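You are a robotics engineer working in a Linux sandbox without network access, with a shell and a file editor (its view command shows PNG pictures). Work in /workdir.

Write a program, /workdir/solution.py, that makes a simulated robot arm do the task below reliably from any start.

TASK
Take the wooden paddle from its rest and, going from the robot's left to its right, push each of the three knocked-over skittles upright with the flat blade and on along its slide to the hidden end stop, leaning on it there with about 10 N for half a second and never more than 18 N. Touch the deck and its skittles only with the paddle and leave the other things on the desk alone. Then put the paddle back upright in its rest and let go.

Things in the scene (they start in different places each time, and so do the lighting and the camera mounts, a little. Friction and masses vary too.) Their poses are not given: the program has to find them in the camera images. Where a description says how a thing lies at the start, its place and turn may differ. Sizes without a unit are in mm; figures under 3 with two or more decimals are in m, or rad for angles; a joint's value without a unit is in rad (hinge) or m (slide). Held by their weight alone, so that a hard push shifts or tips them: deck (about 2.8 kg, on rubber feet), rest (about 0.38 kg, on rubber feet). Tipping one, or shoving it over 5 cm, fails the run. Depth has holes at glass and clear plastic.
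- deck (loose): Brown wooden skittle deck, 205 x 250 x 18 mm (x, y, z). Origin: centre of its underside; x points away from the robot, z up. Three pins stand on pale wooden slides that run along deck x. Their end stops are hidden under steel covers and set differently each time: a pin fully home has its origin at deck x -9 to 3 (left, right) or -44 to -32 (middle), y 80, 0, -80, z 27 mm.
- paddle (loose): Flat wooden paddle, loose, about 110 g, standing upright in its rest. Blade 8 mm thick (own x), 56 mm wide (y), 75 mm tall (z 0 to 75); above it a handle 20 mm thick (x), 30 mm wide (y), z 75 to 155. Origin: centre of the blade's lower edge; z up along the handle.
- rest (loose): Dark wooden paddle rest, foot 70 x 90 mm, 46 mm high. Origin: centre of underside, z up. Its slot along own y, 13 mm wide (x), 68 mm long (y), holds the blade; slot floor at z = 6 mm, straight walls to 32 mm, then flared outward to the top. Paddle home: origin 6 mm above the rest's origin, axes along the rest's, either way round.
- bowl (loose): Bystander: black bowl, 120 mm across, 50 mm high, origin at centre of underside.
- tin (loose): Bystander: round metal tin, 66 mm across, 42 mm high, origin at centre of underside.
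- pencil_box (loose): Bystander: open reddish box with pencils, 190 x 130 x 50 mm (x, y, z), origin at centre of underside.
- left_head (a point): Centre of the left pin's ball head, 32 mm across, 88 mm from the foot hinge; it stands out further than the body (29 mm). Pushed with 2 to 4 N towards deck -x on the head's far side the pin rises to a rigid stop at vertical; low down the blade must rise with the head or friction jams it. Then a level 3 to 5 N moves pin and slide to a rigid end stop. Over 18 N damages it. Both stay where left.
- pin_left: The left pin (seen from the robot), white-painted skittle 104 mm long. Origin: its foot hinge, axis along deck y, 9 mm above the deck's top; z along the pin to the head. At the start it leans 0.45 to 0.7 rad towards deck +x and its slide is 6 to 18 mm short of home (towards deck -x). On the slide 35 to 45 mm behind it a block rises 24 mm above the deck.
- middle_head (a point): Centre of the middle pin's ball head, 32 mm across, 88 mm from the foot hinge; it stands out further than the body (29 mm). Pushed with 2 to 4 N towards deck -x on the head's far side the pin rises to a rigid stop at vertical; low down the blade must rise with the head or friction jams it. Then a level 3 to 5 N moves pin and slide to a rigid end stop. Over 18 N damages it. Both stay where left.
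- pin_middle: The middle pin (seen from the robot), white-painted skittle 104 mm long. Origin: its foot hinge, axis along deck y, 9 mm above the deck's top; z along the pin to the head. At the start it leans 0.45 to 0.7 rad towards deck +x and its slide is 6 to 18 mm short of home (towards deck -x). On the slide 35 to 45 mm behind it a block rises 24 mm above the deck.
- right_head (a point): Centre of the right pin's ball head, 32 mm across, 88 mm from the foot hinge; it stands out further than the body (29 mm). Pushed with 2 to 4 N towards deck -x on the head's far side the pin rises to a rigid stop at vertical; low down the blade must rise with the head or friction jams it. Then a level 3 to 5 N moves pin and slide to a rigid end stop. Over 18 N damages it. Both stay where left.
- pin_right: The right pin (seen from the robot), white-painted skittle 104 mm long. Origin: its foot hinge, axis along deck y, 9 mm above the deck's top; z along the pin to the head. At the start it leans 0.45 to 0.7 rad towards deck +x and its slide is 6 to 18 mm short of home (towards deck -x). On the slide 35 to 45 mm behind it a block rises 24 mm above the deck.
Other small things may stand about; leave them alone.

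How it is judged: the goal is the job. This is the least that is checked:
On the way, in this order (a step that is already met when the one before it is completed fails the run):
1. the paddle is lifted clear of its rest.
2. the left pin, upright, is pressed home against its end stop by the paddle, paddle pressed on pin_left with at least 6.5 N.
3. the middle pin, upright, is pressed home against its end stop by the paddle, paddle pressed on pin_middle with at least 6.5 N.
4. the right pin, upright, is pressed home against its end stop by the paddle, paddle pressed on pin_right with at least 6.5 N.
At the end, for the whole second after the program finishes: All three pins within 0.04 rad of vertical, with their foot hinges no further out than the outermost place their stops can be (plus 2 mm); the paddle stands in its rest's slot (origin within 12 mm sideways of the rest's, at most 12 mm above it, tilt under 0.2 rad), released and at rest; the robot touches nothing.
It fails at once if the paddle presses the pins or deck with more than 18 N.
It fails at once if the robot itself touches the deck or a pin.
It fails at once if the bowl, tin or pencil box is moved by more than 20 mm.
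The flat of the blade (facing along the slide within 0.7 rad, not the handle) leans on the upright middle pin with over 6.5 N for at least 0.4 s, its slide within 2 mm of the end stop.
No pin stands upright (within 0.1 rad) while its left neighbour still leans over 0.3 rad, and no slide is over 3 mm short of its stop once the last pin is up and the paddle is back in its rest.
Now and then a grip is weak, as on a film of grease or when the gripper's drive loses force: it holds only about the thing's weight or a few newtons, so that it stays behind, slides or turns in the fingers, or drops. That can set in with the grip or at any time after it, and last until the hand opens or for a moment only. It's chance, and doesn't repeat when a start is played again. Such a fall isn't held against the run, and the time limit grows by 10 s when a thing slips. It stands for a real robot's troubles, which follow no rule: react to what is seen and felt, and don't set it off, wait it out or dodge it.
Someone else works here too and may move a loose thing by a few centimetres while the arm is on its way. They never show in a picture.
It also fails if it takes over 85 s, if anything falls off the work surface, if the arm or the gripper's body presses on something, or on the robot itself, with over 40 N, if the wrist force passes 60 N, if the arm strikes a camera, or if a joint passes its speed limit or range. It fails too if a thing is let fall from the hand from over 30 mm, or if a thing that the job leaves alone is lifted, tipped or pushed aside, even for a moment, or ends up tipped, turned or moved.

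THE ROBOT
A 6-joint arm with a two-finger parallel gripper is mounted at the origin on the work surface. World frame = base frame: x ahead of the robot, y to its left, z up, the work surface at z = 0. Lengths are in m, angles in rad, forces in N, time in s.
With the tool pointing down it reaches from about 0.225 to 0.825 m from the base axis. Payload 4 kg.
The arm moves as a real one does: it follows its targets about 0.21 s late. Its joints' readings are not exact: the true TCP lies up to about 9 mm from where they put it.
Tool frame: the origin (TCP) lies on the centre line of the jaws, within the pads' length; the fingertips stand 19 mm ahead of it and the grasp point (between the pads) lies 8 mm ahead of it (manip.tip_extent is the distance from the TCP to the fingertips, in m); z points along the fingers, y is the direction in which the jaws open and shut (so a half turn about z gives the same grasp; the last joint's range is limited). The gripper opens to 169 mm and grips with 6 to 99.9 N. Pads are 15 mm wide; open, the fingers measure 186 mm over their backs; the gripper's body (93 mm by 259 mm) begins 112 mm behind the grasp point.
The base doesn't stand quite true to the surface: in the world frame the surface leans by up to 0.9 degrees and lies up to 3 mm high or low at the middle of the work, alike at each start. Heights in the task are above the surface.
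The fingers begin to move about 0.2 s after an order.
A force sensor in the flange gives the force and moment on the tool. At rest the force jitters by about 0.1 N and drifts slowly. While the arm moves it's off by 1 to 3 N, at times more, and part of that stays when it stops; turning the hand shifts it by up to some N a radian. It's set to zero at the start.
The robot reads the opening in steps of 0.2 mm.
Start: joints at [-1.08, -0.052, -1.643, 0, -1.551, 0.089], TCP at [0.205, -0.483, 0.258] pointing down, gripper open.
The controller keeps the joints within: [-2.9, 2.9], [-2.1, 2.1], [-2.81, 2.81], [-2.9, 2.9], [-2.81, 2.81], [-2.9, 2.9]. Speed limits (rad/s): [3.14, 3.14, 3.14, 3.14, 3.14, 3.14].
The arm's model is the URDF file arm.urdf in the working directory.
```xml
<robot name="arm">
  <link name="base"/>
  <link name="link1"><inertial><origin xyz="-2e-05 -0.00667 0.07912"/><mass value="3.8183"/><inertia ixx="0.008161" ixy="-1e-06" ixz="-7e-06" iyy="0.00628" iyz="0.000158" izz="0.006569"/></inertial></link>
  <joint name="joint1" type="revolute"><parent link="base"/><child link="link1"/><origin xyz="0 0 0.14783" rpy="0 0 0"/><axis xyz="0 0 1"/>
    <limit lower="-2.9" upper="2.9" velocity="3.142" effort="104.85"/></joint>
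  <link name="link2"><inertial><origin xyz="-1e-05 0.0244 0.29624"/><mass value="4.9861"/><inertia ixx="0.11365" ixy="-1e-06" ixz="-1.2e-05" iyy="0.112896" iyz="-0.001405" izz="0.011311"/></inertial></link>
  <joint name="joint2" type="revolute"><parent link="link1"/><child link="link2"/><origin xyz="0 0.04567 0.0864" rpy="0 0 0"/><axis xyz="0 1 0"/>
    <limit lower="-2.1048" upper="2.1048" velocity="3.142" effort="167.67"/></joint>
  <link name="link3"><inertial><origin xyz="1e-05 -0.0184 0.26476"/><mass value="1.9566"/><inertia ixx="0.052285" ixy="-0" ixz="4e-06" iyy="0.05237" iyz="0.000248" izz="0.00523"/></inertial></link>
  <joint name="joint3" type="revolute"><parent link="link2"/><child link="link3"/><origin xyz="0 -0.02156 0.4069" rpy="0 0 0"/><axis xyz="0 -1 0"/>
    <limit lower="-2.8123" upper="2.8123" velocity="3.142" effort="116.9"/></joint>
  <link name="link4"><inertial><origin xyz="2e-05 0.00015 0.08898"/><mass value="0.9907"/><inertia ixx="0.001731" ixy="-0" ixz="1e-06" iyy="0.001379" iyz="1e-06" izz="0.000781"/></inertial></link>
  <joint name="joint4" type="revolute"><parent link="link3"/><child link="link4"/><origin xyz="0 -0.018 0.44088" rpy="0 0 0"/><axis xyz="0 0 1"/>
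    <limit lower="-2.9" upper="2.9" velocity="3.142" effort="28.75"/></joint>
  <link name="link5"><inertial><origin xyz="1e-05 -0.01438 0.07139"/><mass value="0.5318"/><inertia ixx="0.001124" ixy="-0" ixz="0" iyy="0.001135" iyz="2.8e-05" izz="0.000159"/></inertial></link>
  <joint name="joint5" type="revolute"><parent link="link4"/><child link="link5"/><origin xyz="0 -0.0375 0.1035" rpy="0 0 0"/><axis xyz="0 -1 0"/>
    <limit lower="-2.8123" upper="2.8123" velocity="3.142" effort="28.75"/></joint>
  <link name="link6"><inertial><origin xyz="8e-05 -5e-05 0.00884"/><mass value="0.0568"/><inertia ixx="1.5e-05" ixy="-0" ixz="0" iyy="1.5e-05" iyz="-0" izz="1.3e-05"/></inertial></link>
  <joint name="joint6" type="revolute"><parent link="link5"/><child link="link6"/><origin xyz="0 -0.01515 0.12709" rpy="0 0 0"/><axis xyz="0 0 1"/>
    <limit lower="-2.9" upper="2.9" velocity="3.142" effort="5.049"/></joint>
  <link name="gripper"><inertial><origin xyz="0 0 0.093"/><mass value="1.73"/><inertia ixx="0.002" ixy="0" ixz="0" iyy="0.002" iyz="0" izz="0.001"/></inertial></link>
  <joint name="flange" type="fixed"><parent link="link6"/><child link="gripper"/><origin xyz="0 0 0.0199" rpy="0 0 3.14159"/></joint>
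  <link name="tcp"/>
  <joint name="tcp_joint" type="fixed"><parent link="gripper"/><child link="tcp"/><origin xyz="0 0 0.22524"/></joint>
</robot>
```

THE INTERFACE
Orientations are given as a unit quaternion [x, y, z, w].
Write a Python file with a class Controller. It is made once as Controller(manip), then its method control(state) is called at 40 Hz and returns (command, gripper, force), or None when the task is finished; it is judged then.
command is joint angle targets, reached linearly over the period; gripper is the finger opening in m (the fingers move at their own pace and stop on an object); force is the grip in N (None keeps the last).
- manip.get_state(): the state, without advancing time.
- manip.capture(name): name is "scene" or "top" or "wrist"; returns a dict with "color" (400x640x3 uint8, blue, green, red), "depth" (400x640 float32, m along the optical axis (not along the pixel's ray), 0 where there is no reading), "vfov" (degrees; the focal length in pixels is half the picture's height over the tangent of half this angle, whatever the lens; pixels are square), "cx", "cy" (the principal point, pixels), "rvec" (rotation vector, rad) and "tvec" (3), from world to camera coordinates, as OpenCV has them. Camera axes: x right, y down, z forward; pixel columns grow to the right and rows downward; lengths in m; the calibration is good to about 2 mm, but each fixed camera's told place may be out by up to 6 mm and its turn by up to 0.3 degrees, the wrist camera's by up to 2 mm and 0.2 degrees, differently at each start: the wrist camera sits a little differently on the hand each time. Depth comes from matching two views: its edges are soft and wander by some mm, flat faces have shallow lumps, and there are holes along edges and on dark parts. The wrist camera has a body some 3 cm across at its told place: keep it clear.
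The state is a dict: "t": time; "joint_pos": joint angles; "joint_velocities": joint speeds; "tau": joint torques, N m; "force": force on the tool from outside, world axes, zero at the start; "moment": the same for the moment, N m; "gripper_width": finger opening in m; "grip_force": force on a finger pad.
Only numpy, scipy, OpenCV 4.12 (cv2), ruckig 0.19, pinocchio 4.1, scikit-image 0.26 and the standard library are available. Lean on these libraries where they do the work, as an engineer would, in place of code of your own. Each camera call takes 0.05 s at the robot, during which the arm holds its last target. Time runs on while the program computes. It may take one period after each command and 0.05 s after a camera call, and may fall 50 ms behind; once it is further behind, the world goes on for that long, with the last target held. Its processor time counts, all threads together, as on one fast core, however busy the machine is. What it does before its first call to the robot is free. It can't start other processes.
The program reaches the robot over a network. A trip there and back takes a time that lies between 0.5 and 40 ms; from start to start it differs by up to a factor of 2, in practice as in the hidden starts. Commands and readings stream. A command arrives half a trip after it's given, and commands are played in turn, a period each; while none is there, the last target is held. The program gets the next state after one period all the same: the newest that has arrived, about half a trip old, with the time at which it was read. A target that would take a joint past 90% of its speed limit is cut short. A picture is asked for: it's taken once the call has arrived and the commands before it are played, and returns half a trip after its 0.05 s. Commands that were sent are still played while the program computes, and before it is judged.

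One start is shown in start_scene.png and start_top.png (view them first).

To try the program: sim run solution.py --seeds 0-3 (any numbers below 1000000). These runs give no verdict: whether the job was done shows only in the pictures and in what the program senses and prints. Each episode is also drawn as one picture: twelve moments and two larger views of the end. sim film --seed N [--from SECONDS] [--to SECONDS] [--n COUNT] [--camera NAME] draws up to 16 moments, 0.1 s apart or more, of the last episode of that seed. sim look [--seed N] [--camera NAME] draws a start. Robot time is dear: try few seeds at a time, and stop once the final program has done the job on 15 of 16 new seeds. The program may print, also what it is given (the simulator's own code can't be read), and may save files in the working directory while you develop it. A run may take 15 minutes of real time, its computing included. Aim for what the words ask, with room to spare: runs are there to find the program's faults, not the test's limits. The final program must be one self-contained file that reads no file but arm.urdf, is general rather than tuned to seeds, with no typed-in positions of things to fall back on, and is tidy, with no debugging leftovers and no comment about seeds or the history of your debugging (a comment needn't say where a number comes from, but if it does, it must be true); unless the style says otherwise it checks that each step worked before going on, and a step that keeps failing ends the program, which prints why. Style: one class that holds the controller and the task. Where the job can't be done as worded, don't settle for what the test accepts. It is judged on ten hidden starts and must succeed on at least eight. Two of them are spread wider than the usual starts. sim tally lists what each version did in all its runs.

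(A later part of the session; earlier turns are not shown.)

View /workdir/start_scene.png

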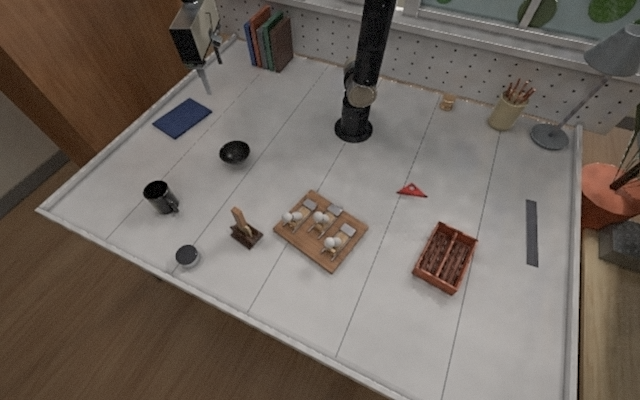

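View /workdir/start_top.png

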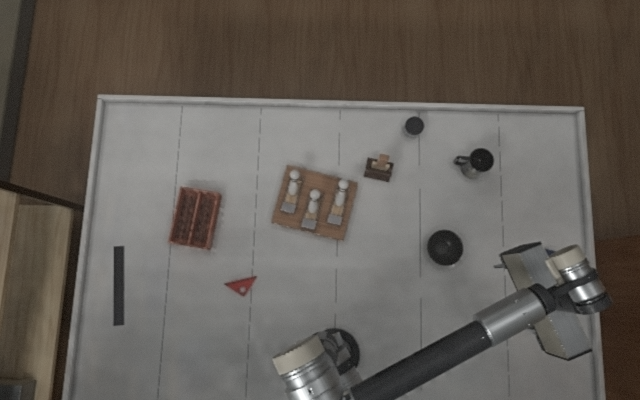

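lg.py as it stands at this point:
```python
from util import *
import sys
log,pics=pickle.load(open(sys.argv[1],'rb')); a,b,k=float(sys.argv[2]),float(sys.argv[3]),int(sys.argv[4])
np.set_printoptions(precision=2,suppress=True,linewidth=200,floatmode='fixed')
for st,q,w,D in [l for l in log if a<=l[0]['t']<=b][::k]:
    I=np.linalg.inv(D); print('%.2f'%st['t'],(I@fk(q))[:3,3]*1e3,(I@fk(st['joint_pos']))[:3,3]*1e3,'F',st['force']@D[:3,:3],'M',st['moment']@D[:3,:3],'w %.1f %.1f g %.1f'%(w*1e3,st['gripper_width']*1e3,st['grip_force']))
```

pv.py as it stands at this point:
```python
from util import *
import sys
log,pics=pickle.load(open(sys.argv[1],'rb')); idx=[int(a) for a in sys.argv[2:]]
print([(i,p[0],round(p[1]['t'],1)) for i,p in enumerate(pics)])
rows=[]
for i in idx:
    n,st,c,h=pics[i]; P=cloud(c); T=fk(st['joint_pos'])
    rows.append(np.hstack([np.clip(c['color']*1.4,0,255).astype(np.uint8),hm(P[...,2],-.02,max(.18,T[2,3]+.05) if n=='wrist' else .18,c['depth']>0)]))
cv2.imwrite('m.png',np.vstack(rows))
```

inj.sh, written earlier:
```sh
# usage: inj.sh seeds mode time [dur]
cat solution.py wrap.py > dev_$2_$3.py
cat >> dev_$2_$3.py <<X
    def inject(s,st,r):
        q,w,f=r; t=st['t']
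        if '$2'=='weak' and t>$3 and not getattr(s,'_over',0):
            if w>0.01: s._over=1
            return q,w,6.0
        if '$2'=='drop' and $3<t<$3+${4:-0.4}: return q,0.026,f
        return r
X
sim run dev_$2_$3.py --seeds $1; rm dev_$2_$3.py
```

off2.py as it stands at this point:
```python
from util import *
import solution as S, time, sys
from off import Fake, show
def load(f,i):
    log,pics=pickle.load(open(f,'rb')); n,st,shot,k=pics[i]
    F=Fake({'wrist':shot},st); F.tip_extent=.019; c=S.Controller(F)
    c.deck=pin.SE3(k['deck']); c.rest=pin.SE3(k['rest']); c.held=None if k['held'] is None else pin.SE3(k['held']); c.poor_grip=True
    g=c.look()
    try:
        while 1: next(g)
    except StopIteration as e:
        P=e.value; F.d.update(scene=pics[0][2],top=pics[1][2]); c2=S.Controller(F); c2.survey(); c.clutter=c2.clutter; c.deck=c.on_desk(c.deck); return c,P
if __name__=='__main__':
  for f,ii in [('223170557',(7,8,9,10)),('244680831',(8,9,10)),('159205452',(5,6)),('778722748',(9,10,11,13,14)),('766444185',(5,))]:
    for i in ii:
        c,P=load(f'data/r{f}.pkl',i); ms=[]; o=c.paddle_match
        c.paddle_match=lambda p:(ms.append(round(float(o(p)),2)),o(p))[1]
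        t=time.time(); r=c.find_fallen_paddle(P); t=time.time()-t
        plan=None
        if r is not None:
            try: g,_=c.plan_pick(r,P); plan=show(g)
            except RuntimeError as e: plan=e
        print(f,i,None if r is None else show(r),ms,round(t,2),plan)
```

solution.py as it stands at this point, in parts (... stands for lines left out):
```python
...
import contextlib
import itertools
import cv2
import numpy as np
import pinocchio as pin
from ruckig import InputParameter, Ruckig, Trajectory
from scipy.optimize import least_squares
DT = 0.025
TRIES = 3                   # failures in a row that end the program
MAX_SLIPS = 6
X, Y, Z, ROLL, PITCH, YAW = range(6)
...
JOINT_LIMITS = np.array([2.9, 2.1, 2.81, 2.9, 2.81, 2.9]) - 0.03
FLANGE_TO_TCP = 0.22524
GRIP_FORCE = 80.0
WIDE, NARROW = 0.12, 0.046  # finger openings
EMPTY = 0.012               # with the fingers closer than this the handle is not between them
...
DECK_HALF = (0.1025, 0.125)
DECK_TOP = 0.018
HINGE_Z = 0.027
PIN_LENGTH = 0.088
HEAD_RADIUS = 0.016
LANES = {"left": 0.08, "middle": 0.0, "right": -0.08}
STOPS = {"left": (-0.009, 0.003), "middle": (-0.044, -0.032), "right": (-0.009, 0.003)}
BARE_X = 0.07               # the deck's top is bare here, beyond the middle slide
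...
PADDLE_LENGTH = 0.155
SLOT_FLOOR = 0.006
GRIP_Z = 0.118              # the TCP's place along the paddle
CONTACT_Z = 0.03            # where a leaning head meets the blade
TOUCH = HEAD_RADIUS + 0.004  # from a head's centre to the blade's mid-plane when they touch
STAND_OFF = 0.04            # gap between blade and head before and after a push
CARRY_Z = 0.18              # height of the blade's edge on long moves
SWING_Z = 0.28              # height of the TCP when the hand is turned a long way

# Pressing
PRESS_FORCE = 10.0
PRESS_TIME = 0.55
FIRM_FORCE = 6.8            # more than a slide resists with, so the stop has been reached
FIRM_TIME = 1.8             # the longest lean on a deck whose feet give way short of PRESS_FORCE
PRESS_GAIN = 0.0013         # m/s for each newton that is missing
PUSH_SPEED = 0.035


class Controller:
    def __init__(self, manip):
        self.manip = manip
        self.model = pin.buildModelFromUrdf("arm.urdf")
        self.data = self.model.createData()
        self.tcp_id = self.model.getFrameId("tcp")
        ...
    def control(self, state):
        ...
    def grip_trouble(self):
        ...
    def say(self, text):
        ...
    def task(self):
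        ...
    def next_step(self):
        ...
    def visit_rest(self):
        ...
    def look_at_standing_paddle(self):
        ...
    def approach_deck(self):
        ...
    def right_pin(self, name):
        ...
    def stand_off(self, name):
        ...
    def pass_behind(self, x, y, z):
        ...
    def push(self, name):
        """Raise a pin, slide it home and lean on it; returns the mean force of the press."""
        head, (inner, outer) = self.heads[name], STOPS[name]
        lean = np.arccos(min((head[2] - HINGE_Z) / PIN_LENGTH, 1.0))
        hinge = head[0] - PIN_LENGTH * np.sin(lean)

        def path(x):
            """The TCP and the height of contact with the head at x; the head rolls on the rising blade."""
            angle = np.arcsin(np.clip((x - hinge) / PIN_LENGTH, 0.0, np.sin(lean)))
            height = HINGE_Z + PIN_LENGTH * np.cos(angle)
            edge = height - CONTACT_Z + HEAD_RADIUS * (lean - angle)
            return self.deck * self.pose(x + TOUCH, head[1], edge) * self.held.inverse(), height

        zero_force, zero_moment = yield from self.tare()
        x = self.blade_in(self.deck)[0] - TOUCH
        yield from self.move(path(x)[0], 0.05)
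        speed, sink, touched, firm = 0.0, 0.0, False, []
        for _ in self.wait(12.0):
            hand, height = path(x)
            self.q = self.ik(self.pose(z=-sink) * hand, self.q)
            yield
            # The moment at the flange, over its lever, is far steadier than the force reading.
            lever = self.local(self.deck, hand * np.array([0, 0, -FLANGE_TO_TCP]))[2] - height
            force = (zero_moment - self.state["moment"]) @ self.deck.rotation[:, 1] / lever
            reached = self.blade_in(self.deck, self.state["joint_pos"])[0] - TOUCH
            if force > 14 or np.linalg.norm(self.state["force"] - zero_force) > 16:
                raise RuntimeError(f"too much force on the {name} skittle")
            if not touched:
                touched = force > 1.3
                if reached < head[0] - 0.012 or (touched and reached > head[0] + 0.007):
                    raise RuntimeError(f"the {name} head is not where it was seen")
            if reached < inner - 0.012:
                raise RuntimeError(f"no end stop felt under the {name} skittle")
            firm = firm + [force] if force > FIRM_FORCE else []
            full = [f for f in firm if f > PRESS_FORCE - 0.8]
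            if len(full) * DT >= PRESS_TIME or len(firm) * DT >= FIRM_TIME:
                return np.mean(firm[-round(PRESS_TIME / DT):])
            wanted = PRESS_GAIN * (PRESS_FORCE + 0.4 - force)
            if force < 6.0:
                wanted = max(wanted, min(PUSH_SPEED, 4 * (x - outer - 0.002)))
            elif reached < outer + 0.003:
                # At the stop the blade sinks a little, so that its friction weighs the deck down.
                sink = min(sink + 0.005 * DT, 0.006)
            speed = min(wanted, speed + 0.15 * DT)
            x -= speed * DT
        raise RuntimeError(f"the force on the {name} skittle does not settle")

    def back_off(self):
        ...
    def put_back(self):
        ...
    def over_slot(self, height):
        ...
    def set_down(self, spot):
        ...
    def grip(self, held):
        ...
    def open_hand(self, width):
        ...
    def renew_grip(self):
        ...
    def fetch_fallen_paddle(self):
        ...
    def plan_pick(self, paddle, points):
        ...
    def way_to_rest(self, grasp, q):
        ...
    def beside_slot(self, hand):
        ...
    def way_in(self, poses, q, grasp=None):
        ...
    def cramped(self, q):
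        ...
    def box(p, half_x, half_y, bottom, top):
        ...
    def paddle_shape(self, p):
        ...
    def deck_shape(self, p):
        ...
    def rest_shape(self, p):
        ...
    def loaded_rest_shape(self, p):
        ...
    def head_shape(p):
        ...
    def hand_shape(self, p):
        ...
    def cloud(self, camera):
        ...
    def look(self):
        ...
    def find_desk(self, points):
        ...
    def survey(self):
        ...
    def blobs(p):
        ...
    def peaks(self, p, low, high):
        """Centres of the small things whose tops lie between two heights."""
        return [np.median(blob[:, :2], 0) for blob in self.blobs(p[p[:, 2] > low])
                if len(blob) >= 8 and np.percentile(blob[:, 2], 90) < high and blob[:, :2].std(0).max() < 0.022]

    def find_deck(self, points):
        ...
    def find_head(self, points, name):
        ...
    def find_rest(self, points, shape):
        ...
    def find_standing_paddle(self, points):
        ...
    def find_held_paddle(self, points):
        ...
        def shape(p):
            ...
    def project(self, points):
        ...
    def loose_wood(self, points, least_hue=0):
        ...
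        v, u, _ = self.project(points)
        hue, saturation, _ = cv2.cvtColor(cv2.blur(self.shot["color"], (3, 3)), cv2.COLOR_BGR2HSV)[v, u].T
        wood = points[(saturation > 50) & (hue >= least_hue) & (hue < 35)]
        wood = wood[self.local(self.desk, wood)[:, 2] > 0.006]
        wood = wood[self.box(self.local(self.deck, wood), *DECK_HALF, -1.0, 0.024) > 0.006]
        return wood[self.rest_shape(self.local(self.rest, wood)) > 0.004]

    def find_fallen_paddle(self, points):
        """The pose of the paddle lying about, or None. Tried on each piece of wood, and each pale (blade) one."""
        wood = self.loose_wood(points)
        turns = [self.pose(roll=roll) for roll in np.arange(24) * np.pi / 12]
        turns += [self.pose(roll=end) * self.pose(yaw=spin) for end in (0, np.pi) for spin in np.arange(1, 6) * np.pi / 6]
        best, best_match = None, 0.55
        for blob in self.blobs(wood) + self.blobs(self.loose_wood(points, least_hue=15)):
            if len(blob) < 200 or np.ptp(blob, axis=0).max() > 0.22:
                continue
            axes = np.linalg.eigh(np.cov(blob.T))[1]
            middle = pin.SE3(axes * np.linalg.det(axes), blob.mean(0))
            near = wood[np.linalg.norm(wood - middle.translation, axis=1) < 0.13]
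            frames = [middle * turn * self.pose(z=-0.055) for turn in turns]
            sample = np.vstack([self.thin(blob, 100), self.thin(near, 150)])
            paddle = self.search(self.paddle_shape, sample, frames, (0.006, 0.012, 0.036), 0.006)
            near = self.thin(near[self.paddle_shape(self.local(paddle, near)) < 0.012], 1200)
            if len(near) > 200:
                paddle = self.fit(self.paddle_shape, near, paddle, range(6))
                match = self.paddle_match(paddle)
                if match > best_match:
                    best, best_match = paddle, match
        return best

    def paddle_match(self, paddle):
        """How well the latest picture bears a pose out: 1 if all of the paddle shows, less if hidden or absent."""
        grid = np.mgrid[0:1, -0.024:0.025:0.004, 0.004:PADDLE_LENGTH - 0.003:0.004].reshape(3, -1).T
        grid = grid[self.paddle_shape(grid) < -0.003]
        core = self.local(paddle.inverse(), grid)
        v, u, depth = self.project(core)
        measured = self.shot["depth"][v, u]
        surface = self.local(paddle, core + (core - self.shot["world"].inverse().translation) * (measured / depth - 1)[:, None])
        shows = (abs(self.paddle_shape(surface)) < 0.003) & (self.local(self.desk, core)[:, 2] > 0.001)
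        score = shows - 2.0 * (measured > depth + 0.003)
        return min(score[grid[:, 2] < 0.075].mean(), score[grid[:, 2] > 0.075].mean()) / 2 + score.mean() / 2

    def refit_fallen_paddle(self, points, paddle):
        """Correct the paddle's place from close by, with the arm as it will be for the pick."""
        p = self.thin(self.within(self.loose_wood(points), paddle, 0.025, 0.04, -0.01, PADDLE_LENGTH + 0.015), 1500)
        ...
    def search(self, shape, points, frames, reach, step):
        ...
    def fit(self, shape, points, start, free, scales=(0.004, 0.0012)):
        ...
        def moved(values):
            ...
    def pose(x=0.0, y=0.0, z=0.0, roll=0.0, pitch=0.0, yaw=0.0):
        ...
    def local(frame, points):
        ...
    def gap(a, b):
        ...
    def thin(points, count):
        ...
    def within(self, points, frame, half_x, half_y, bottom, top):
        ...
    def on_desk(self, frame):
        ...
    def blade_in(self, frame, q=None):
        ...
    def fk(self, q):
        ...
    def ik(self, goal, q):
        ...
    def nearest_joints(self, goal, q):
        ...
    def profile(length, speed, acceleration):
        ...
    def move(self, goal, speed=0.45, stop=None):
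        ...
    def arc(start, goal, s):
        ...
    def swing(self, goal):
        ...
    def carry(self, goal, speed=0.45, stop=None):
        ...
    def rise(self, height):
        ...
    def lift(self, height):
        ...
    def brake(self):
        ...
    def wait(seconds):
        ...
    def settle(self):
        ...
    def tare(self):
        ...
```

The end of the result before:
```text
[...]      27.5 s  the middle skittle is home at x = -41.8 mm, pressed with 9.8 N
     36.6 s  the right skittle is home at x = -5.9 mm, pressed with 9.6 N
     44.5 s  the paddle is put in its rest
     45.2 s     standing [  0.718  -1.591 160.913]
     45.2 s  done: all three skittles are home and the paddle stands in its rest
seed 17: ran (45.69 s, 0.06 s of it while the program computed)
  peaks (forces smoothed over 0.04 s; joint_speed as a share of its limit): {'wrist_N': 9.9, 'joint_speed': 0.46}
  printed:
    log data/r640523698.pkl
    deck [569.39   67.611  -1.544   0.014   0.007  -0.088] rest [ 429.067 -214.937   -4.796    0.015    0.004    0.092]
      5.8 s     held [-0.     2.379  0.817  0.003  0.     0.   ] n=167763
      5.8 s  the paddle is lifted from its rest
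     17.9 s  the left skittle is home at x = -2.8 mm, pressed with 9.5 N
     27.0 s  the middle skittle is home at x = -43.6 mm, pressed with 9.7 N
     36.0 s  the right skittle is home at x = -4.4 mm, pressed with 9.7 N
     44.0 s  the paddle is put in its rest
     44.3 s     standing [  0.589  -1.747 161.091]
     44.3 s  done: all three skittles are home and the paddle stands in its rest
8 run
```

```bash
cd /workdir; cat > off4.py <<'E'
from off2 import *
rng=np.random.default_rng(1); seen=set(); er=[];ed=[]
for f in sorted(glob.glob('data/r*.pkl')):
    log,pics=pickle.load(open(f,'rb'))
    if not isinstance(pics[0][3],dict): continue
    key=round(pics[1][2]['tvec'][0],5)
    if key in seen: continue
    seen.add(key)
    F=Fake({'scene':pics[0][2],'top':pics[1][2]},pics[0][1]); c=S.Controller(F); out=[]
    def pk(p,lo,hi,o=c.peaks):
        out.append([(len(b),round(b[:,:2].std(0).max()*1e3),round(np.percentile(b[:,2],90)*1e3)) for b in c.blobs(p[p[:,2]>lo]) if len(b)>=8]); return o(p,lo,hi)
    c.peaks=pk; c.survey(); print(out)
    for i in (2,3,5,6,len(pics)-3,len(pics)-2):
        if i>=len(pics) or (i>3 and len(pics) not in(14,15)): continue
        c,P=load(f,i); 
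        name='deck' if i in(5,6) else 'rest'
        fn=(lambda:c.find_deck(P)) if name=='deck' else (lambda:c.find_rest(P,c.loaded_rest_shape if i<4 else c.rest_shape))
        fn(); ref=getattr(c,name)
        for k in range(4):
            a=rng.uniform(0,6.3); setattr(c,name,ref*c.pose(.045*np.cos(a),.045*np.sin(a),yaw=rng.uniform(-.25,.25)))
            try: fn(); e=show(ref.inverse()*getattr(c,name))[[0,1,5]]
            except RuntimeError as x: e=np.full(3,99.)
            if max(abs(e[:2]))>2.5 or abs(e[2])>.03: print('    ',name,i,len(pics),e)
E
python off4.py
```

```bash
cd /workdir; (sh inj.sh 10 weak 31;  sh inj.sh 12 drop 22 0.12; sh inj.sh 14 drop 37 0.4; sh inj.sh 17 drop 20.5 0.4) | grep -v drawn
```

```text
[[(178, 10, 161), (121, 10, 119), (94, 7, 114), (114, 8, 119), (74, 30, 91)], [(99, 9, 164)]]
[[(167, 9, 159), (129, 7, 116), (126, 7, 116), (121, 7, 110), (139, 31, 91)], [(79, 8, 161)]]
[[(181, 10, 159), (46, 21, 90), (65, 21, 91), (108, 8, 111), (120, 10, 110), (102, 8, 116)], [(99, 10, 160)]]
[[(183, 9, 158), (98, 9, 116), (112, 8, 121), (110, 8, 115)], [(85, 8, 161)]]
[[(188, 10, 160), (65, 22, 90), (102, 10, 117), (126, 10, 121), (33, 15, 90), (122, 10, 116)], [(98, 10, 162)]]
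     deck 6 15 [-1.1506 -2.659   0.0127]
[[(181, 10, 161), (91, 9, 120), (89, 32, 89), (95, 8, 114), (89, 8, 114)], [(86, 7, 164)]]
[[(102, 9, 121), (102, 7, 113), (86, 6, 117), (48, 20, 89), (43, 20, 90), (209, 8, 160)], [(107, 8, 162)]]
[[(149, 8, 159), (113, 8, 120), (109, 31, 91), (80, 7, 109), (114, 7, 119)], [(77, 8, 160)]]
[[(193, 10, 159), (107, 10, 112), (85, 8, 113), (50, 24, 89), (96, 9, 117), (32, 19, 89)], [(110, 9, 160)]]
     deck 6 15 [-0.2467  6.3178  0.0017]
     deck 6 15 [-0.0825  5.748   0.0003]
     deck 6 15 [-0.2465  6.2877  0.0016]
[[(153, 10, 160), (96, 8, 117), (88, 9, 113), (114, 10, 114), (41, 21, 90), (66, 20, 91)], [(94, 9, 163)]]
[[(173, 10, 159), (87, 10, 118), (115, 9, 117), (76, 8, 110), (21, 20, 89), (50, 21, 89)], [(108, 9, 160)]]
[[(96, 9, 111), (104, 8, 118), (96, 9, 111), (248, 9, 159), (43, 15, 91), (44, 19, 90)], [(129, 9, 160)]]
     deck 6 15 [ 0.2499  3.2912 -0.0028]
[[(190, 9, 160), (109, 8, 119), (94, 8, 112), (125, 10, 119), (95, 29, 89)], [(101, 9, 162)]]
     deck 6 15 [-0.2843 -3.0905  0.0045]
[[(103, 9, 114), (112, 10, 120), (49, 20, 90), (229, 11, 161), (98, 10, 111), (39, 18, 90)], [(130, 12, 163)]]
[[(194, 11, 158), (133, 13, 122), (111, 12, 114), (45, 27, 89), (48, 18, 89), (107, 13, 120)], [(103, 12, 160)]]
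     rest 12 15 [-0.0592  3.2214  0.0004]
[[(197, 10, 158), (101, 8, 116), (110, 8, 115), (116, 10, 118)], [(99, 9, 160)]]
[[(62, 24, 92), (43, 20, 90), (98, 10, 116), (117, 12, 119), (205, 11, 158), (88, 10, 111)], [(103, 9, 161)]]
```

```text
seed 10: ran (59.11 s, 0.07 s of it while the program computed)
  peaks (forces smoothed over 0.04 s; joint_speed as a share of its limit): {'wrist_N': 10.02, 'joint_speed': 0.48}
  printed:
    log data/r725353592.pkl
    deck [526.122  77.583   6.552   0.015   0.008  -0.2  ] rest [ 545.289 -185.975    2.178    0.017    0.       0.258]
      5.7 s  the paddle is lifted from its rest
     17.4 s  the left skittle is home at x = 0.5 mm, pressed with 9.7 N
     26.2 s  the middle skittle is home at x = -35.0 mm, pressed with 9.7 N
     31.1 s  slip: the grip has fallen to 5 N
     39.1 s  the paddle is gripped anew
     42.4 s  failed: the right head is not where it was seen
     49.4 s  the right skittle is home at x = -8.2 mm, pressed with 9.5 N
     57.4 s  the paddle is put in its rest
     57.7 s     standing [  2.076  -1.08  161.154]
     57.7 s  done: all three skittles are home and the paddle stands in its rest
1 run
seed 12: ran (72.34 s, 0.09 s of it while the program computed)
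  peaks (forces smoothed over 0.04 s; joint_speed as a share of its limit): {'wrist_N': 9.86, 'joint_speed': 0.51}
  printed:
    log data/r785894367.pkl
    deck [445.448  65.839  -1.902   0.014   0.004  -0.175] rest [ 404.272 -236.754   -6.36     0.014    0.006   -0.349]
      5.7 s  the paddle is lifted from its rest
      9.0 s  slip: the grip has fallen to 27 N
     18.3 s  the paddle is put in its rest
     22.2 s  slip: the grip has fallen to 0 N
     22.5 s     held [ -0.      1.622 -44.738   0.004   0.      0.   ] n=169961
     22.6 s     held [  3.1     1.558 -44.766   0.003  -0.02   -0.   ] n=170239
     25.9 s  the paddle is put in its rest
     29.4 s  the grip is only 3 N; gripping again
     31.7 s  the paddle is lifted from its rest
     43.9 s  the left skittle is home at x = -5.8 mm, pressed with 9.6 N
     52.6 s  the middle skittle is home at x = -41.4 mm, pressed with 9.8 N
     61.7 s  the right skittle is home at x = -5.7 mm, pressed with 9.6 N
     70.4 s  the paddle is put in its rest
     70.9 s     standing [  1.094  -0.715 160.23 ]
     70.9 s  done: all three skittles are home and the paddle stands in its rest
1 run
seed 14: ran (59.94 s, 0.23 s of it while the program computed)
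  peaks (forces smoothed over 0.04 s; joint_speed as a share of its limit): {'wrist_N': 9.93, 'joint_speed': 0.51}
  printed:
    log data/r851600566.pkl
    deck [452.162  -0.184   4.313   0.013   0.001   0.204] rest [ 598.876 -177.123    1.592    0.013    0.002    0.13 ]
      5.5 s  the paddle is lifted from its rest
     16.5 s  the left skittle is home at x = -8.2 mm, pressed with 9.4 N
     25.7 s  the middle skittle is home at x = -40.9 mm, pressed with 9.6 N
     35.2 s  the right skittle is home at x = -9.1 mm, pressed with 9.7 N
     37.2 s  slip: the grip has fallen to 18 N
     37.7 s  slip: the paddle has left the fingers
     38.9 s     standing None
     38.9 s     fallen [683.523 -16.835  17.568  -0.104  -1.568  -0.992]
     41.5 s     refit [-2.488  0.701  7.629 -0.    -0.     0.   ]
     45.9 s  the fallen paddle is picked up
     56.3 s  the paddle is put in its rest
     58.5 s     standing [  1.879  -0.283 160.788]
     58.5 s  done: all three skittles are home and the paddle stands in its rest
1 run
seed 17: ran (35.34 s, 0.79 s of it while the program computed)
  peaks (forces smoothed over 0.04 s; joint_speed as a share of its limit): {'wrist_N': 9.86, 'joint_speed': 0.46}
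  printed:
    log data/r908597859.pkl
    deck [569.39   67.611  -1.544   0.014   0.007  -0.088] rest [ 429.067 -214.937   -4.796    0.015    0.004    0.092]
      5.8 s     held [-0.     2.379  0.817  0.003  0.     0.   ] n=167763
      5.8 s  the paddle is lifted from its rest
     17.9 s  the left skittle is home at x = -2.8 mm, pressed with 9.5 N
     20.7 s  slip: the grip has fallen to 0 N
     21.1 s     held [  3.1     0.825 -54.065  -0.053  -0.02    0.001] n=139590
     21.2 s  slip: the paddle has left the fingers
     22.6 s     standing None
     22.6 s     fallen None
     23.9 s     standing None
     23.9 s     fallen None
     25.3 s     standing None
     25.3 s     fallen None
     25.3 s  failed: the fallen paddle is not to be seen
     26.9 s     standing None
     26.9 s     fallen None
     28.1 s     standing None
     28.1 s     fallen None
     29.6 s     standing None
     29.6 s     fallen None
     29.6 s  failed: the fallen paddle is not to be seen
     31.2 s     standing None
     31.2 s     fallen None
     32.4 s     standing None
     32.4 s     fallen None
     33.8 s     standing None
     33.8 s     fallen None
     33.8 s  failed: the fallen paddle is not to be seen
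     33.8 s  giving up after 3 tries: the fallen paddle is not to be seen
1 run
```

```bash
cd /workdir; python lg.py data/r725353592.pkl 39.5 42.6 6; python pv.py data/r725353592.pkl 14 15; cp m.png m1.png; python pv.py data/r908597859.pkl 8 9 10 11;  python -c "
import cv2,numpy as np
cv2.imwrite('m.png',np.vstack([cv2.imread('m1.png'),cv2.imread('m.png')[400:]]))"
```

View /workdir/m.png

```text
39.50 [109.39   0.69 184.60] [ 80.13   1.83 181.50] F [-1.08  1.07 -1.86] M [-0.04  0.08 -0.02] w 0.0 19.6 g 80.0
39.65 [114.12   0.68 185.40] [ 98.33   1.75 184.22] F [-0.49  0.94 -1.83] M [-0.04 -0.03 -0.01] w 0.0 19.6 g 80.0
39.80 [114.12  -4.55 185.40] [110.40   1.47 185.60] F [ 0.39  1.75 -1.12] M [-0.03 -0.07 -0.02] w 0.0 19.6 g 80.0
39.95 [114.12 -29.61 185.40] [113.29  -1.71 185.56] F [-0.55  2.99 -1.73] M [ 0.10  0.00 -0.04] w 0.0 19.6 g 80.0
40.10 [114.12 -59.20 185.40] [115.19 -17.25 185.76] F [ 0.84  1.49 -0.68] M [ 0.06 -0.01 -0.06] w 0.0 19.6 g 80.0
40.25 [114.12 -78.15 185.40] [114.57 -43.68 185.41] F [-0.24  1.47 -0.71] M [-0.03  0.02 -0.04] w 0.0 19.6 g 80.0
40.40 [114.12 -79.71 185.40] [113.99 -69.43 185.51] F [ 0.98 -4.18 -1.41] M [-0.57 -0.15 -0.02] w 0.0 19.6 g 80.0
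40.55 [114.12 -79.71 185.40] [113.91 -78.36 185.54] F [ 0.63  0.80 -0.94] M [-0.09  0.01 -0.04] w 0.0 19.6 g 80.0
40.76 [114.31 -79.82 185.48] [114.08 -79.19 185.54] F [-0.33  1.01 -0.33] M [-0.05  0.01 -0.03] w 0.0 19.6 g 80.0
40.91 [114.31 -79.82 185.51] [113.93 -77.92 185.45] F [-0.14  0.43 -1.26] M [-0.07 -0.01 -0.01] w 0.0 19.6 g 80.0
41.06 [114.29 -79.81 190.55] [114.00 -78.40 185.43] F [-0.23  1.18 -1.04] M [-0.03  0.01 -0.02] w 0.0 19.6 g 80.0
41.21 [114.25 -79.79 197.99] [113.93 -79.13 186.24] F [-0.07  0.89 -2.08] M [-0.03 -0.02 -0.02] w 0.0 19.6 g 80.0
41.36 [114.23 -79.78 201.82] [113.10 -79.84 192.53] F [-0.62 -0.19 -2.13] M [-0.05  0.05 -0.02] w 0.0 19.6 g 80.0
41.51 [112.83 -79.78 201.82] [113.98 -79.88 199.09] F [-0.05  1.20 -0.72] M [-0.02 -0.01 -0.04] w 0.0 19.6 g 80.0
41.66 [108.27 -79.78 201.82] [113.63 -79.97 201.32] F [-0.30  0.84 -2.23] M [-0.04  0.01 -0.02] w 0.0 19.6 g 80.0
41.81 [103.91 -79.78 201.82] [113.25 -80.00 203.64] F [ 4.03  1.17 -2.05] M [ 0.01 -0.46 -0.03] w 0.0 19.6 g 80.0
41.96 [111.07 -79.78 201.82] [106.67 -80.59 202.94] F [-1.01  0.52 -1.55] M [-0.05  0.17 -0.03] w 0.0 19.6 g 80.0
42.11 [128.25 -79.78 201.82] [107.06 -80.21 202.23] F [-0.64  0.61 -1.71] M [-0.04  0.13 -0.02] w 0.0 19.6 g 80.0
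42.26 [142.44 -79.78 201.82] [119.00 -79.22 202.12] F [-0.48  0.63 -0.67] M [ 0.02  0.06 -0.02] w 0.0 19.6 g 80.0
42.41 [143.70 -79.78 201.82] [134.86 -79.09 201.87] F [-0.30  0.81 -0.76] M [-0.04 -0.01 -0.01] w 0.0 19.6 g 80.0
42.56 [132.07 -79.77 201.82] [141.70 -79.53 201.55] F [ 0.60  1.13 -0.44] M [-0.02 -0.05 -0.04] w 0.0 19.6 g 80.0
[(0, 'scene', 0.0), (1, 'top', 0.0), (2, 'wrist', 2.0), (3, 'wrist', 3.5), (4, 'wrist', 5.7), (5, 'wrist', 8.2), (6, 'wrist', 10.3), (7, 'wrist', 17.4), (8, 'wrist', 19.0), (9, 'wrist', 26.2), (10, 'wrist', 28.1), (11, 'wrist', 31.3), (12, 'wrist', 34.4), (13, 'wrist', 39.1), (14, 'wrist', 40.7), (15, 'wrist', 43.4), (16, 'wrist', 49.4), (17, 'wrist', 51.4), (18, 'wrist', 52.9), (19, 'wrist', 57.7)]
[(0, 'scene', 0.0), (1, 'top', 0.0), (2, 'wrist', 2.2), (3, 'wrist', 3.6), (4, 'wrist', 5.8), (5, 'wrist', 8.4), (6, 'wrist', 10.4), (7, 'wrist', 17.9), (8, 'wrist', 19.4), (9, 'wrist', 21.1), (10, 'wrist', 22.6), (11, 'wrist', 23.9), (12, 'wrist', 25.3), (13, 'wrist', 26.9), (14, 'wrist', 28.1), (15, 'wrist', 29.6), (16, 'wrist', 31.2), (17, 'wrist', 32.4), (18, 'wrist', 33.8)]
```

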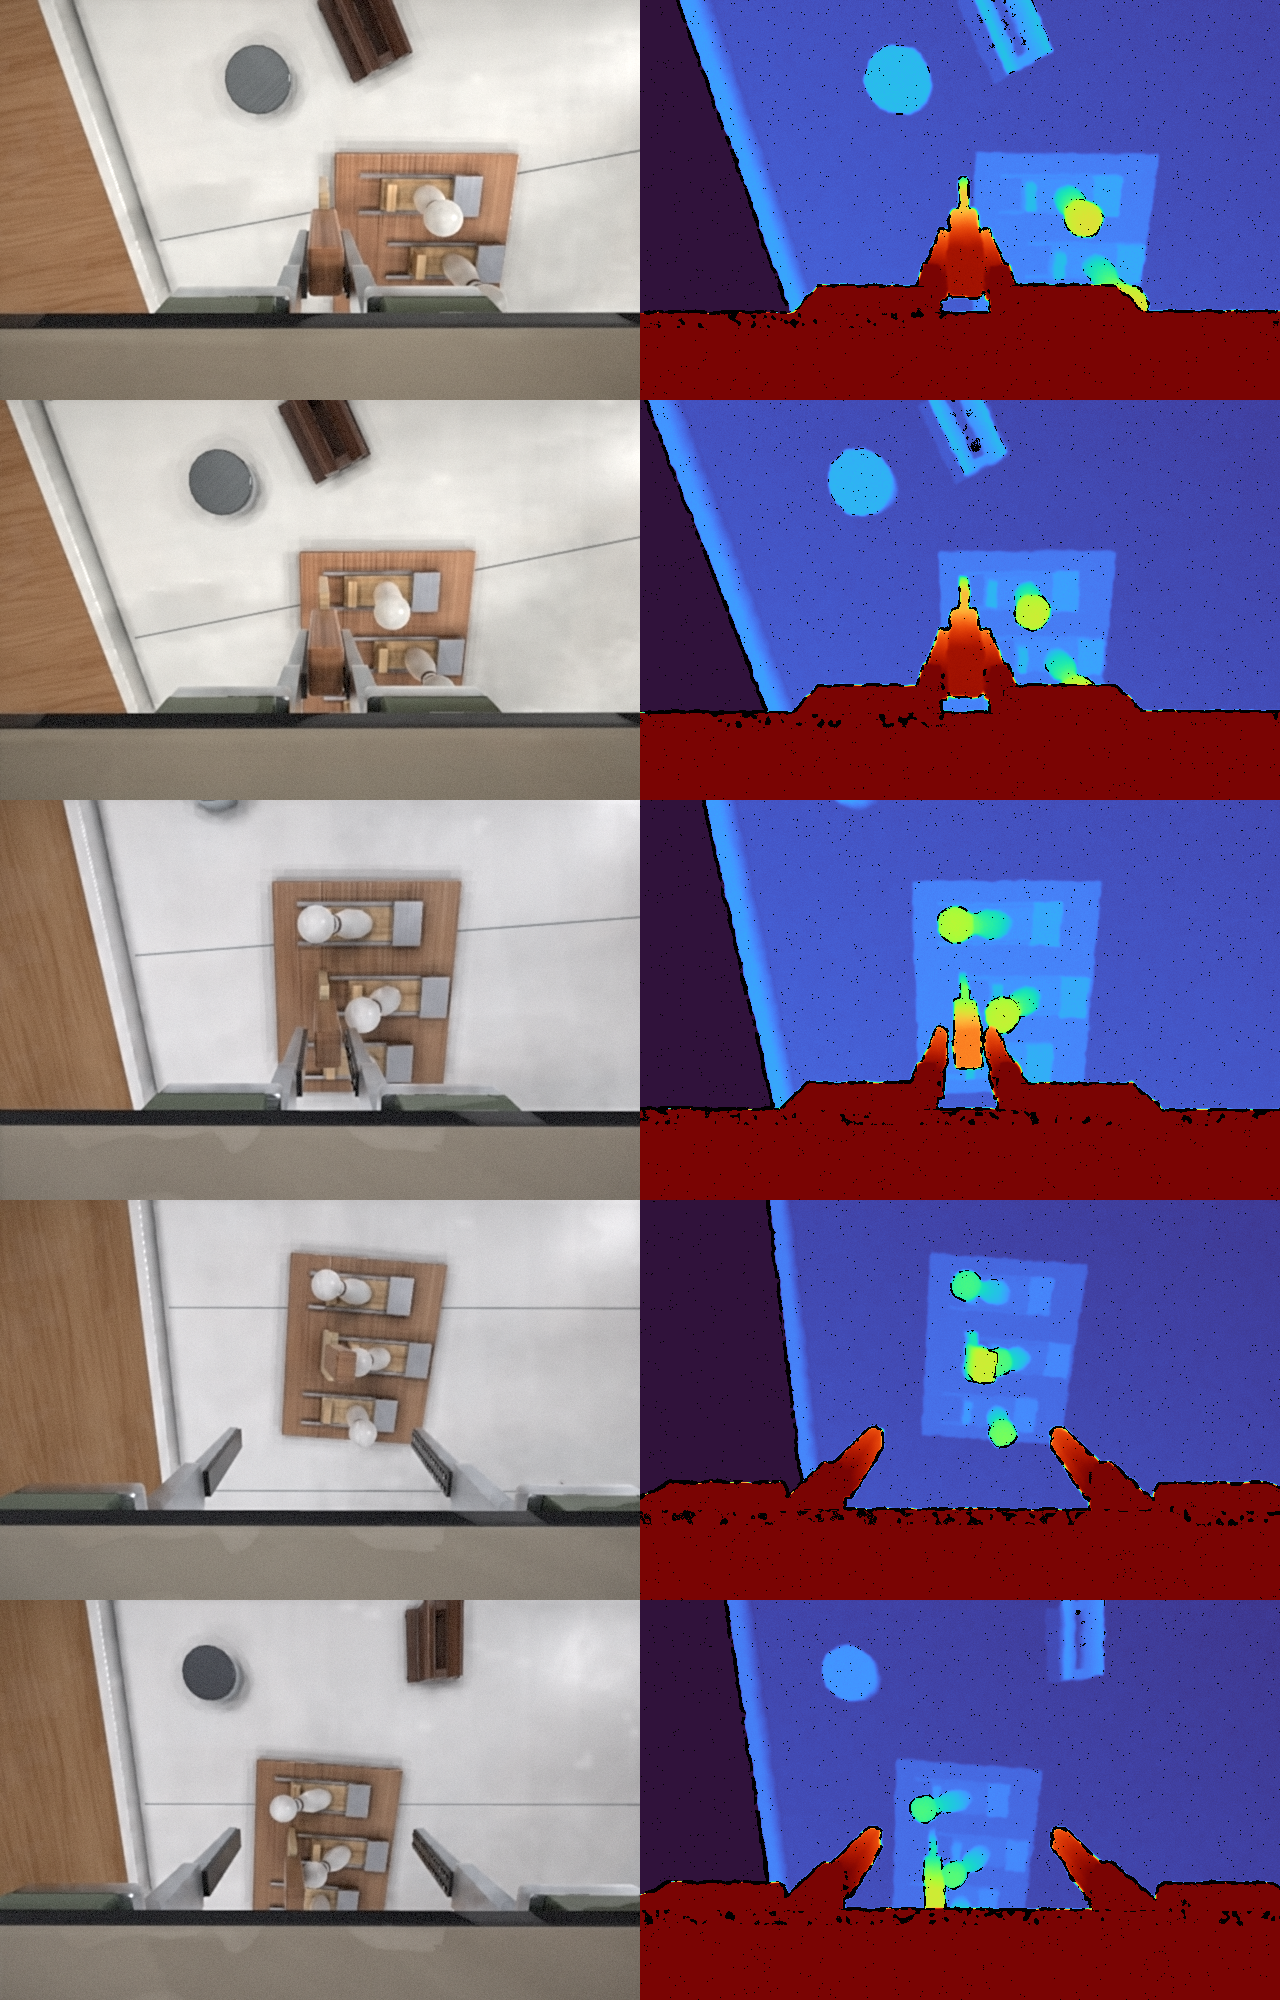

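```bash
cd /workdir; python - <<'E'
s=open('solution.py').read()
def between(a,b,new):
    global s
    i=s.index(a); j=s.index(b,i); s=s[:i]+new+s[j:]
def rep(a,b):
    global s
    assert a in s,a
    s=s.replace(a,b)
between("    def find_fallen_paddle","    def paddle_match",'''    def find_fallen_paddle(self, points):
        """The pose of the paddle lying or standing about, or None."""
        wood = self.loose_wood(points)
        best, best_match = None, 0.6
        for blob, frames, reach in self.paddle_guesses(wood, self.loose_wood(points, least_hue=15)):
            near = wood[np.linalg.norm(wood - blob.mean(0), axis=1) < 0.14]
            sample = np.vstack([self.thin(blob, 100), self.thin(near, 150)])
            paddle = self.search(self.paddle_shape, sample, frames, reach, 0.006)
            near = self.thin(near[self.paddle_shape(self.local(paddle, near)) < 0.012], 1200)
            if len(near) > 200:
                paddle = self.fit(self.paddle_shape, near, paddle, range(6))
                match = self.paddle_match(paddle)
                if match > best_match:
                    best, best_match = paddle, match
        return best

    def paddle_guesses(self, wood, pale):
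        """Groups of points that may be the whole paddle, its pale blade or its raised end, with poses to try."""
        turns = [self.pose(roll=roll) for roll in np.arange(24) * np.pi / 12]
        turns += [self.pose(roll=end) * self.pose(yaw=spin) for end in (0, np.pi) for spin in np.arange(1, 6) * np.pi / 6]
        for blob in self.blobs(wood) + self.blobs(pale):
            if len(blob) > 200 and np.ptp(blob, axis=0).max() < 0.22:
                axes = np.linalg.eigh(np.cov(blob.T))[1]
                middle = pin.SE3(axes * np.linalg.det(axes), blob.mean(0))
                yield blob, [middle * turn * self.pose(z=-0.055) for turn in turns], (0.006, 0.012, 0.036)
        for blob in self.blobs(wood[self.local(self.desk, wood)[:, 2] > 0.125]):
            if len(blob) > 100:
                top = self.pose(*blob[blob[:, 2] > np.percentile(blob[:, 2], 90) - 0.008].mean(0))
                yield blob, [top * self.pose(pitch=lean, yaw=spin) * self.pose(z=-PADDLE_LENGTH)
                             for spin in np.arange(12) * np.pi / 12
                             for lean in np.arange(-6, 7) * 0.1], (0.006, 0.006, 0.006)

''')
rep("speed, sink, touched, firm = 0.0, 0.0, False, []","speed, sink, touch, firm = 0.0, 0.0, 0, []")
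between("            if not touched:","            if reached < inner",'''            if touch < TOUCH_PERIODS:
                touch = touch + 1 if force > 1.2 else 0
                if reached < head[0] - 0.015 or (touch == TOUCH_PERIODS and reached > head[0] + 0.005):
                    raise RuntimeError(f"the {name} head is not where it was seen")
''')
rep("PUSH_SPEED = 0.035\n","PUSH_SPEED = 0.035\nTOUCH_PERIODS = 5           # a force must last this long to count as contact\n")
rep("np.percentile(blob[:, 2], 90) < high and blob[:, :2].std(0).max() < 0.022]","low + 0.012 < np.percentile(blob[:, 2], 90) < high\n                and blob[:, :2].std(0).max() < 0.025]")
open('solution.py','w').write(s)
E
sed -i "s/('766444185',(5,))/('766444185',(5,)),('908597859',(10,11,12)),('851600566',(12,))/" off2.py; python off2.py
```

```text
223170557 7 None [-0.13, -1.13] 0.1 None
223170557 8 None [-0.79] 0.04 None
223170557 9 None [-1.83, -0.78] 0.08 None
223170557 10 None [-1.44, -0.29, -1.01] 0.12 None
244680831 8 [821.4182 319.2554  22.5628   2.9625  -1.5456  -2.0109] [-1.12, -0.56, 0.99, 0.99] 0.14 [ 16.9353   0.     106.4816   3.1416   1.4835  -0.    ]
244680831 9 [821.5245 318.5773  22.1276   3.0134  -1.5485  -2.0702] [0.04, -0.64, 1.0, 1.0] 0.13 [ 16.9353   0.     106.4816   3.1416   1.4835  -0.    ]
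244680831 10 [821.5551 316.6877  22.3474  -3.1046  -1.5522  -2.2552] [-1.03, -1.73, 0.21, -1.0, -1.77, 1.0, -0.3, 1.0] 0.27 [ 12.0208  -0.     117.0208   3.1416  -0.7854  -3.1416]
159205452 5 [ 399.6833 -179.1749   12.1593    1.1427   -1.5558   -2.4932] [0.99, 0.99] 0.07 [ 12.0208   0.     137.0208   3.1416   0.7854   0.    ]
159205452 6 [ 395.2995 -173.2972    9.2319    0.3857   -1.5476   -1.7665] [0.98, -1.4, 0.98] 0.1 there is no safe way to pick the fallen paddle up
778722748 9 [741.185  -37.4062   9.7481  -0.007    0.6735   3.0907] [0.98, 0.98, 0.98] 0.1 [  0.       0.     105.       3.1416   0.3491   3.1416]
778722748 10 [739.0141 -35.6442  12.2842   0.0182  -0.672   -0.0496] [-1.01, -1.12, 0.91, 0.9] 0.13 [  0.       0.     105.       3.1416   0.3491   0.    ]
778722748 11 [742.6303 -34.1474   9.8269   0.0132  -0.6786  -0.0451] [0.98, 0.98, 0.98] 0.09 [  0.       0.     105.       3.1416   0.3491   0.    ]
778722748 13 [745.7934 -32.5086  10.1095   0.009   -0.6964  -0.0335] [0.98, -1.36, 0.98, 0.98] 0.13 [  0.       0.     105.       3.1416   0.3491   0.    ]
778722748 14 [744.2413 -34.6771  10.352   -0.0264   0.6904   3.0864] [1.0, -1.5, 1.0, 1.0] 0.13 [  0.       0.     105.       3.1416   0.3491   3.1416]
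766444185 5 [ 403.4035 -182.6254   11.9946    1.0725   -1.5534   -2.5211] [0.96, 0.96] 0.08 [ 12.0208   0.     137.0208   3.1416   0.7854   0.    ]
908597859 10 [619.9445  58.7794  26.012    0.0205  -0.1313  -0.0687] [-1.3, -1.59, 0.93] 0.09 [  0.       0.     125.       3.1416  -0.       0.    ]
908597859 11 [619.6981  55.5257  26.3327   0.0119  -0.1337  -0.1336] [-1.16, -0.46, 1.0] 0.09 [  0.       0.     140.       3.1416  -0.       0.    ]
908597859 12 [620.0783  58.8607  25.4158  -0.0332   0.1214   2.988 ] [-0.03, -1.06, -1.36, -1.64, 0.88] 0.15 [  0.       0.     140.       3.1416  -0.       0.    ]
851600566 12 None [-1.25, -0.73] 0.07 None
```

```bash
cd /workdir; python - <<'E'
s=open('solution.py').read()
def between(a,b,new):
    global s
    i=s.index(a); j=s.index(b,i); s=s[:i]+new+s[j:]
def rep(a,b):
    global s
    assert a in s,a
    s=s.replace(a,b)
between("        turns = [self.pose(roll=roll)","        for blob in self.blobs(wood) +",'''        flat = [[self.pose(roll=roll) for roll in quarter] for quarter in np.arange(24).reshape(4, 6) * np.pi / 12]
        on_edge = [self.pose(roll=end) * self.pose(yaw=spin) for end in (0, np.pi) for spin in np.arange(1, 6) * np.pi / 6]
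''')
rep("                yield blob, [middle * turn","                for turns in flat + [on_edge]:\n                    yield blob, [middle * turn")
open('solution.py','w').write(s)
E
python off2.py | sed 's/\] \[[-0-9., ]*\] 0/] 0/' | cut -c1-170; (sh inj.sh 17 drop 20.5 0.4; sh inj.sh 8 drop 12.5 0.8; sh inj.sh 11 drop 7.6 0.5 ) | grep -v drawn
```

```text
223170557 7 None [-1.86, -1.43, -1.54, -1.42, -0.13, -0.04, -0.65, -0.05, -1.13, -0.61, 0.52] 0.21 None
223170557 8 None [-0.46, -1.32, 0.15, -0.79, -1.3] 0.1 None
223170557 9 None [-1.79, -0.31, -0.13, -1.43, -1.83, -0.57, -0.06, -0.78, -0.87, 0.51] 0.15 None
223170557 10 None [-1.42, -1.83, -1.4, -1.55, -1.44, -0.3, -0.42, -0.57, -0.29, -0.63, -0.4, -0.47, 0.19, -1.01, -0.06] 0.27 None
244680831 8 [821.4182 319.2554  22.5628   2.9625  -1.5456  -2.0109] 0.36 [ 16.9353   0.     106.4816   3.1416   1.4835  -0.    ]
244680831 9 [821.5245 318.5773  22.1276   3.0134  -1.5485  -2.0702] 0.34 [ 16.9353   0.     106.4816   3.1416   1.4835  -0.    ]
244680831 10 [820.9786 317.6558  22.4022  -3.0761  -1.5522  -2.2549] 0.76 [ 15.4072  -0.     112.1845   3.1416  -1.1345  -3.1416]
159205452 5 [ 398.4173 -177.1472   12.138     1.1903   -1.5552   -2.548 ] 0.18 [ 12.0208   0.     137.0208   3.1416   0.7854   0.    ]
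159205452 6 [ 395.2995 -173.2972    9.2319    0.3857   -1.5476   -1.7665] 0.22 there is no safe way to pick the fallen paddle up
778722748 9 [741.1583 -38.4729   9.8298   0.005    0.6741   3.0928] 0.22 [  0.       0.     105.       3.1416   0.3491   3.1416]
778722748 10 [739.0141 -35.6442  12.2842   0.0182  -0.672   -0.0496] 0.29 [  0.       0.     105.       3.1416   0.3491   0.    ]
778722748 11 [742.5206 -34.1165   9.7886   0.0081  -0.6776  -0.0412] 0.2 [  0.       0.     105.       3.1416   0.3491   0.    ]
778722748 13 [745.7822 -32.6623  10.0231   0.0058  -0.696   -0.0324] 0.27 [  0.       0.     105.       3.1416   0.3491   0.    ]
778722748 14 [744.2413 -34.6771  10.352   -0.0264   0.6904   3.0864] 0.27 [  0.       0.     105.       3.1416   0.3491   3.1416]
766444185 5 [ 402.8936 -182.0524   12.0634   -0.9803    1.5573    0.7037] 0.2 [-12.0208   0.     137.0208   3.1416  -0.7854   0.    ]
908597859 10 [619.9445  58.7794  26.012    0.0205  -0.1313  -0.0687] 0.2 [  0.       0.     125.       3.1416  -0.       0.    ]
908597859 11 [619.6981  55.5257  26.3327   0.0119  -0.1337  -0.1336] 0.19 [  0.       0.     140.       3.1416  -0.       0.    ]
908597859 12 [620.0783  58.8607  25.4158  -0.0332   0.1214   2.988 ] 0.34 [  0.       0.     140.       3.1416  -0.       0.    ]
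851600566 12 None [-1.13, -0.76, -1.67, -0.63, -1.25, -1.13, -0.73, -1.78, -0.62, -1.74] 0.14 None
seed 17: ran (77.23 s, 0.45 s of it while the program computed)
  peaks (forces smoothed over 0.04 s; joint_speed as a share of its limit): {'wrist_N': 10.03, 'joint_speed': 0.5}
  printed:
    log data/r1276579.pkl
    deck [569.39   67.611  -1.544   0.014   0.007  -0.088] rest [ 429.067 -214.937   -4.796    0.015    0.004    0.092]
      5.8 s     held [-0.     2.379  0.817  0.003  0.     0.   ] n=167763
      5.8 s  the paddle is lifted from its rest
     17.9 s  the left skittle is home at x = -2.8 mm, pressed with 9.5 N
     20.7 s  slip: the grip has fallen to 0 N
     21.1 s     held [  3.1     0.825 -54.065  -0.053  -0.02    0.001] n=139590
     21.2 s  slip: the paddle has left the fingers
     22.6 s     standing None
     22.6 s     fallen [619.944  58.779  26.012   0.02   -0.131  -0.069]
     25.4 s     refit [ 1.148 -0.142  0.878  0.    -0.     0.   ]
     29.8 s  the fallen paddle is picked up
     33.1 s     held [ -0.      2.308 -10.548   0.      0.011  -1.571] n=149146
     39.2 s  the paddle is put in its rest
     43.8 s  the grip is only 24 N; gripping again
     46.2 s     held [-0.     2.635  0.789  0.005  0.     0.   ] n=167032
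     46.2 s  the paddle is lifted from its rest
     58.4 s  the middle skittle is home at x = -44.7 mm, pressed with 9.6 N
     67.5 s  the right skittle is home at x = -4.4 mm, pressed with 9.7 N
     75.4 s  the paddle is put in its rest
     75.8 s     standing [  0.334  -1.594 161.32 ]
     75.8 s  done: all three skittles are home and the paddle stands in its rest
1 run
seed 8: ran (26.1 s, 0.78 s of it while the program computed)
  peaks (forces smoothed over 0.04 s; joint_speed as a share of its limit): {'wrist_N': 9.36, 'joint_speed': 0.51}; upsets: ['deck was moved 16 mm at 17.7 s']
  printed:
    log data/r77037251.pkl
    deck [605.962 198.635   1.839   0.013   0.001   0.164] rest [ 603.316 -163.284   -2.707    0.012    0.005   -0.134]
      6.0 s  the paddle is lifted from its rest
     12.8 s  slip: the grip has fallen to 0 N
     13.1 s     held [-33.826  24.408 -30.184   0.343   0.208   0.073] n=123899
     13.6 s  slip: the paddle has left the fingers
     15.1 s     standing None
     15.1 s     fallen [792.325 391.357  23.621   2.19   -1.551  -2.108]
     18.2 s     refit [-0.784 -1.6    5.211  0.     0.     0.   ]
     20.8 s  failed: the fingers met something beside the fallen paddle
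     23.6 s     standing None
     23.6 s     fallen [793.186 391.653  23.053   2.165  -1.551  -2.082]
     23.6 s  failed: there is no safe way to pick the fallen paddle up
     24.5 s     standing None
     24.5 s     fallen [792.971 390.645  23.173   1.965  -1.54   -1.891]
     24.5 s  failed: there is no safe way to pick the fallen paddle up
     24.5 s  giving up after 3 tries: there is no safe way to pick the fallen paddle up
1 run
seed 11: ran (77.08 s, 0.53 s of it while the program computed)
  peaks (forces smoothed over 0.04 s; joint_speed as a share of its limit): {'wrist_N': 9.91, 'joint_speed': 0.52}
  printed:
    log data/r104036993.pkl
    deck [462.331 186.539   0.905   0.01    0.009  -0.275] rest [ 352.603 -282.869   -4.298    0.01     0.009   -0.28 ]
      5.9 s  the paddle is lifted from its rest
      7.8 s  slip: the grip has fallen to 0 N
      8.4 s  slip: the paddle has left the fingers
      9.4 s     standing None
      9.4 s     fallen None
     10.9 s     standing None
     10.9 s     fallen [387.137   7.476  15.363   3.061  -1.551  -1.978]
     15.7 s     refit [-3.297 -5.106 11.113 -0.     0.     0.   ]
     20.0 s  the fallen paddle is picked up
     31.8 s  the paddle is put in its rest
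     37.4 s  the paddle is lifted from its rest
     49.8 s  the left skittle is home at x = -1.8 mm, pressed with 9.6 N
     57.6 s  the middle skittle is home at x = -35.6 mm, pressed with 9.7 N
     66.7 s  the right skittle is home at x = 2.2 mm, pressed with 9.7 N
     75.1 s  the paddle is put in its rest
     75.6 s     standing [ -0.17   -1.721 160.667]
     75.6 s  done: all three skittles are home and the paddle stands in its rest
1 run
```

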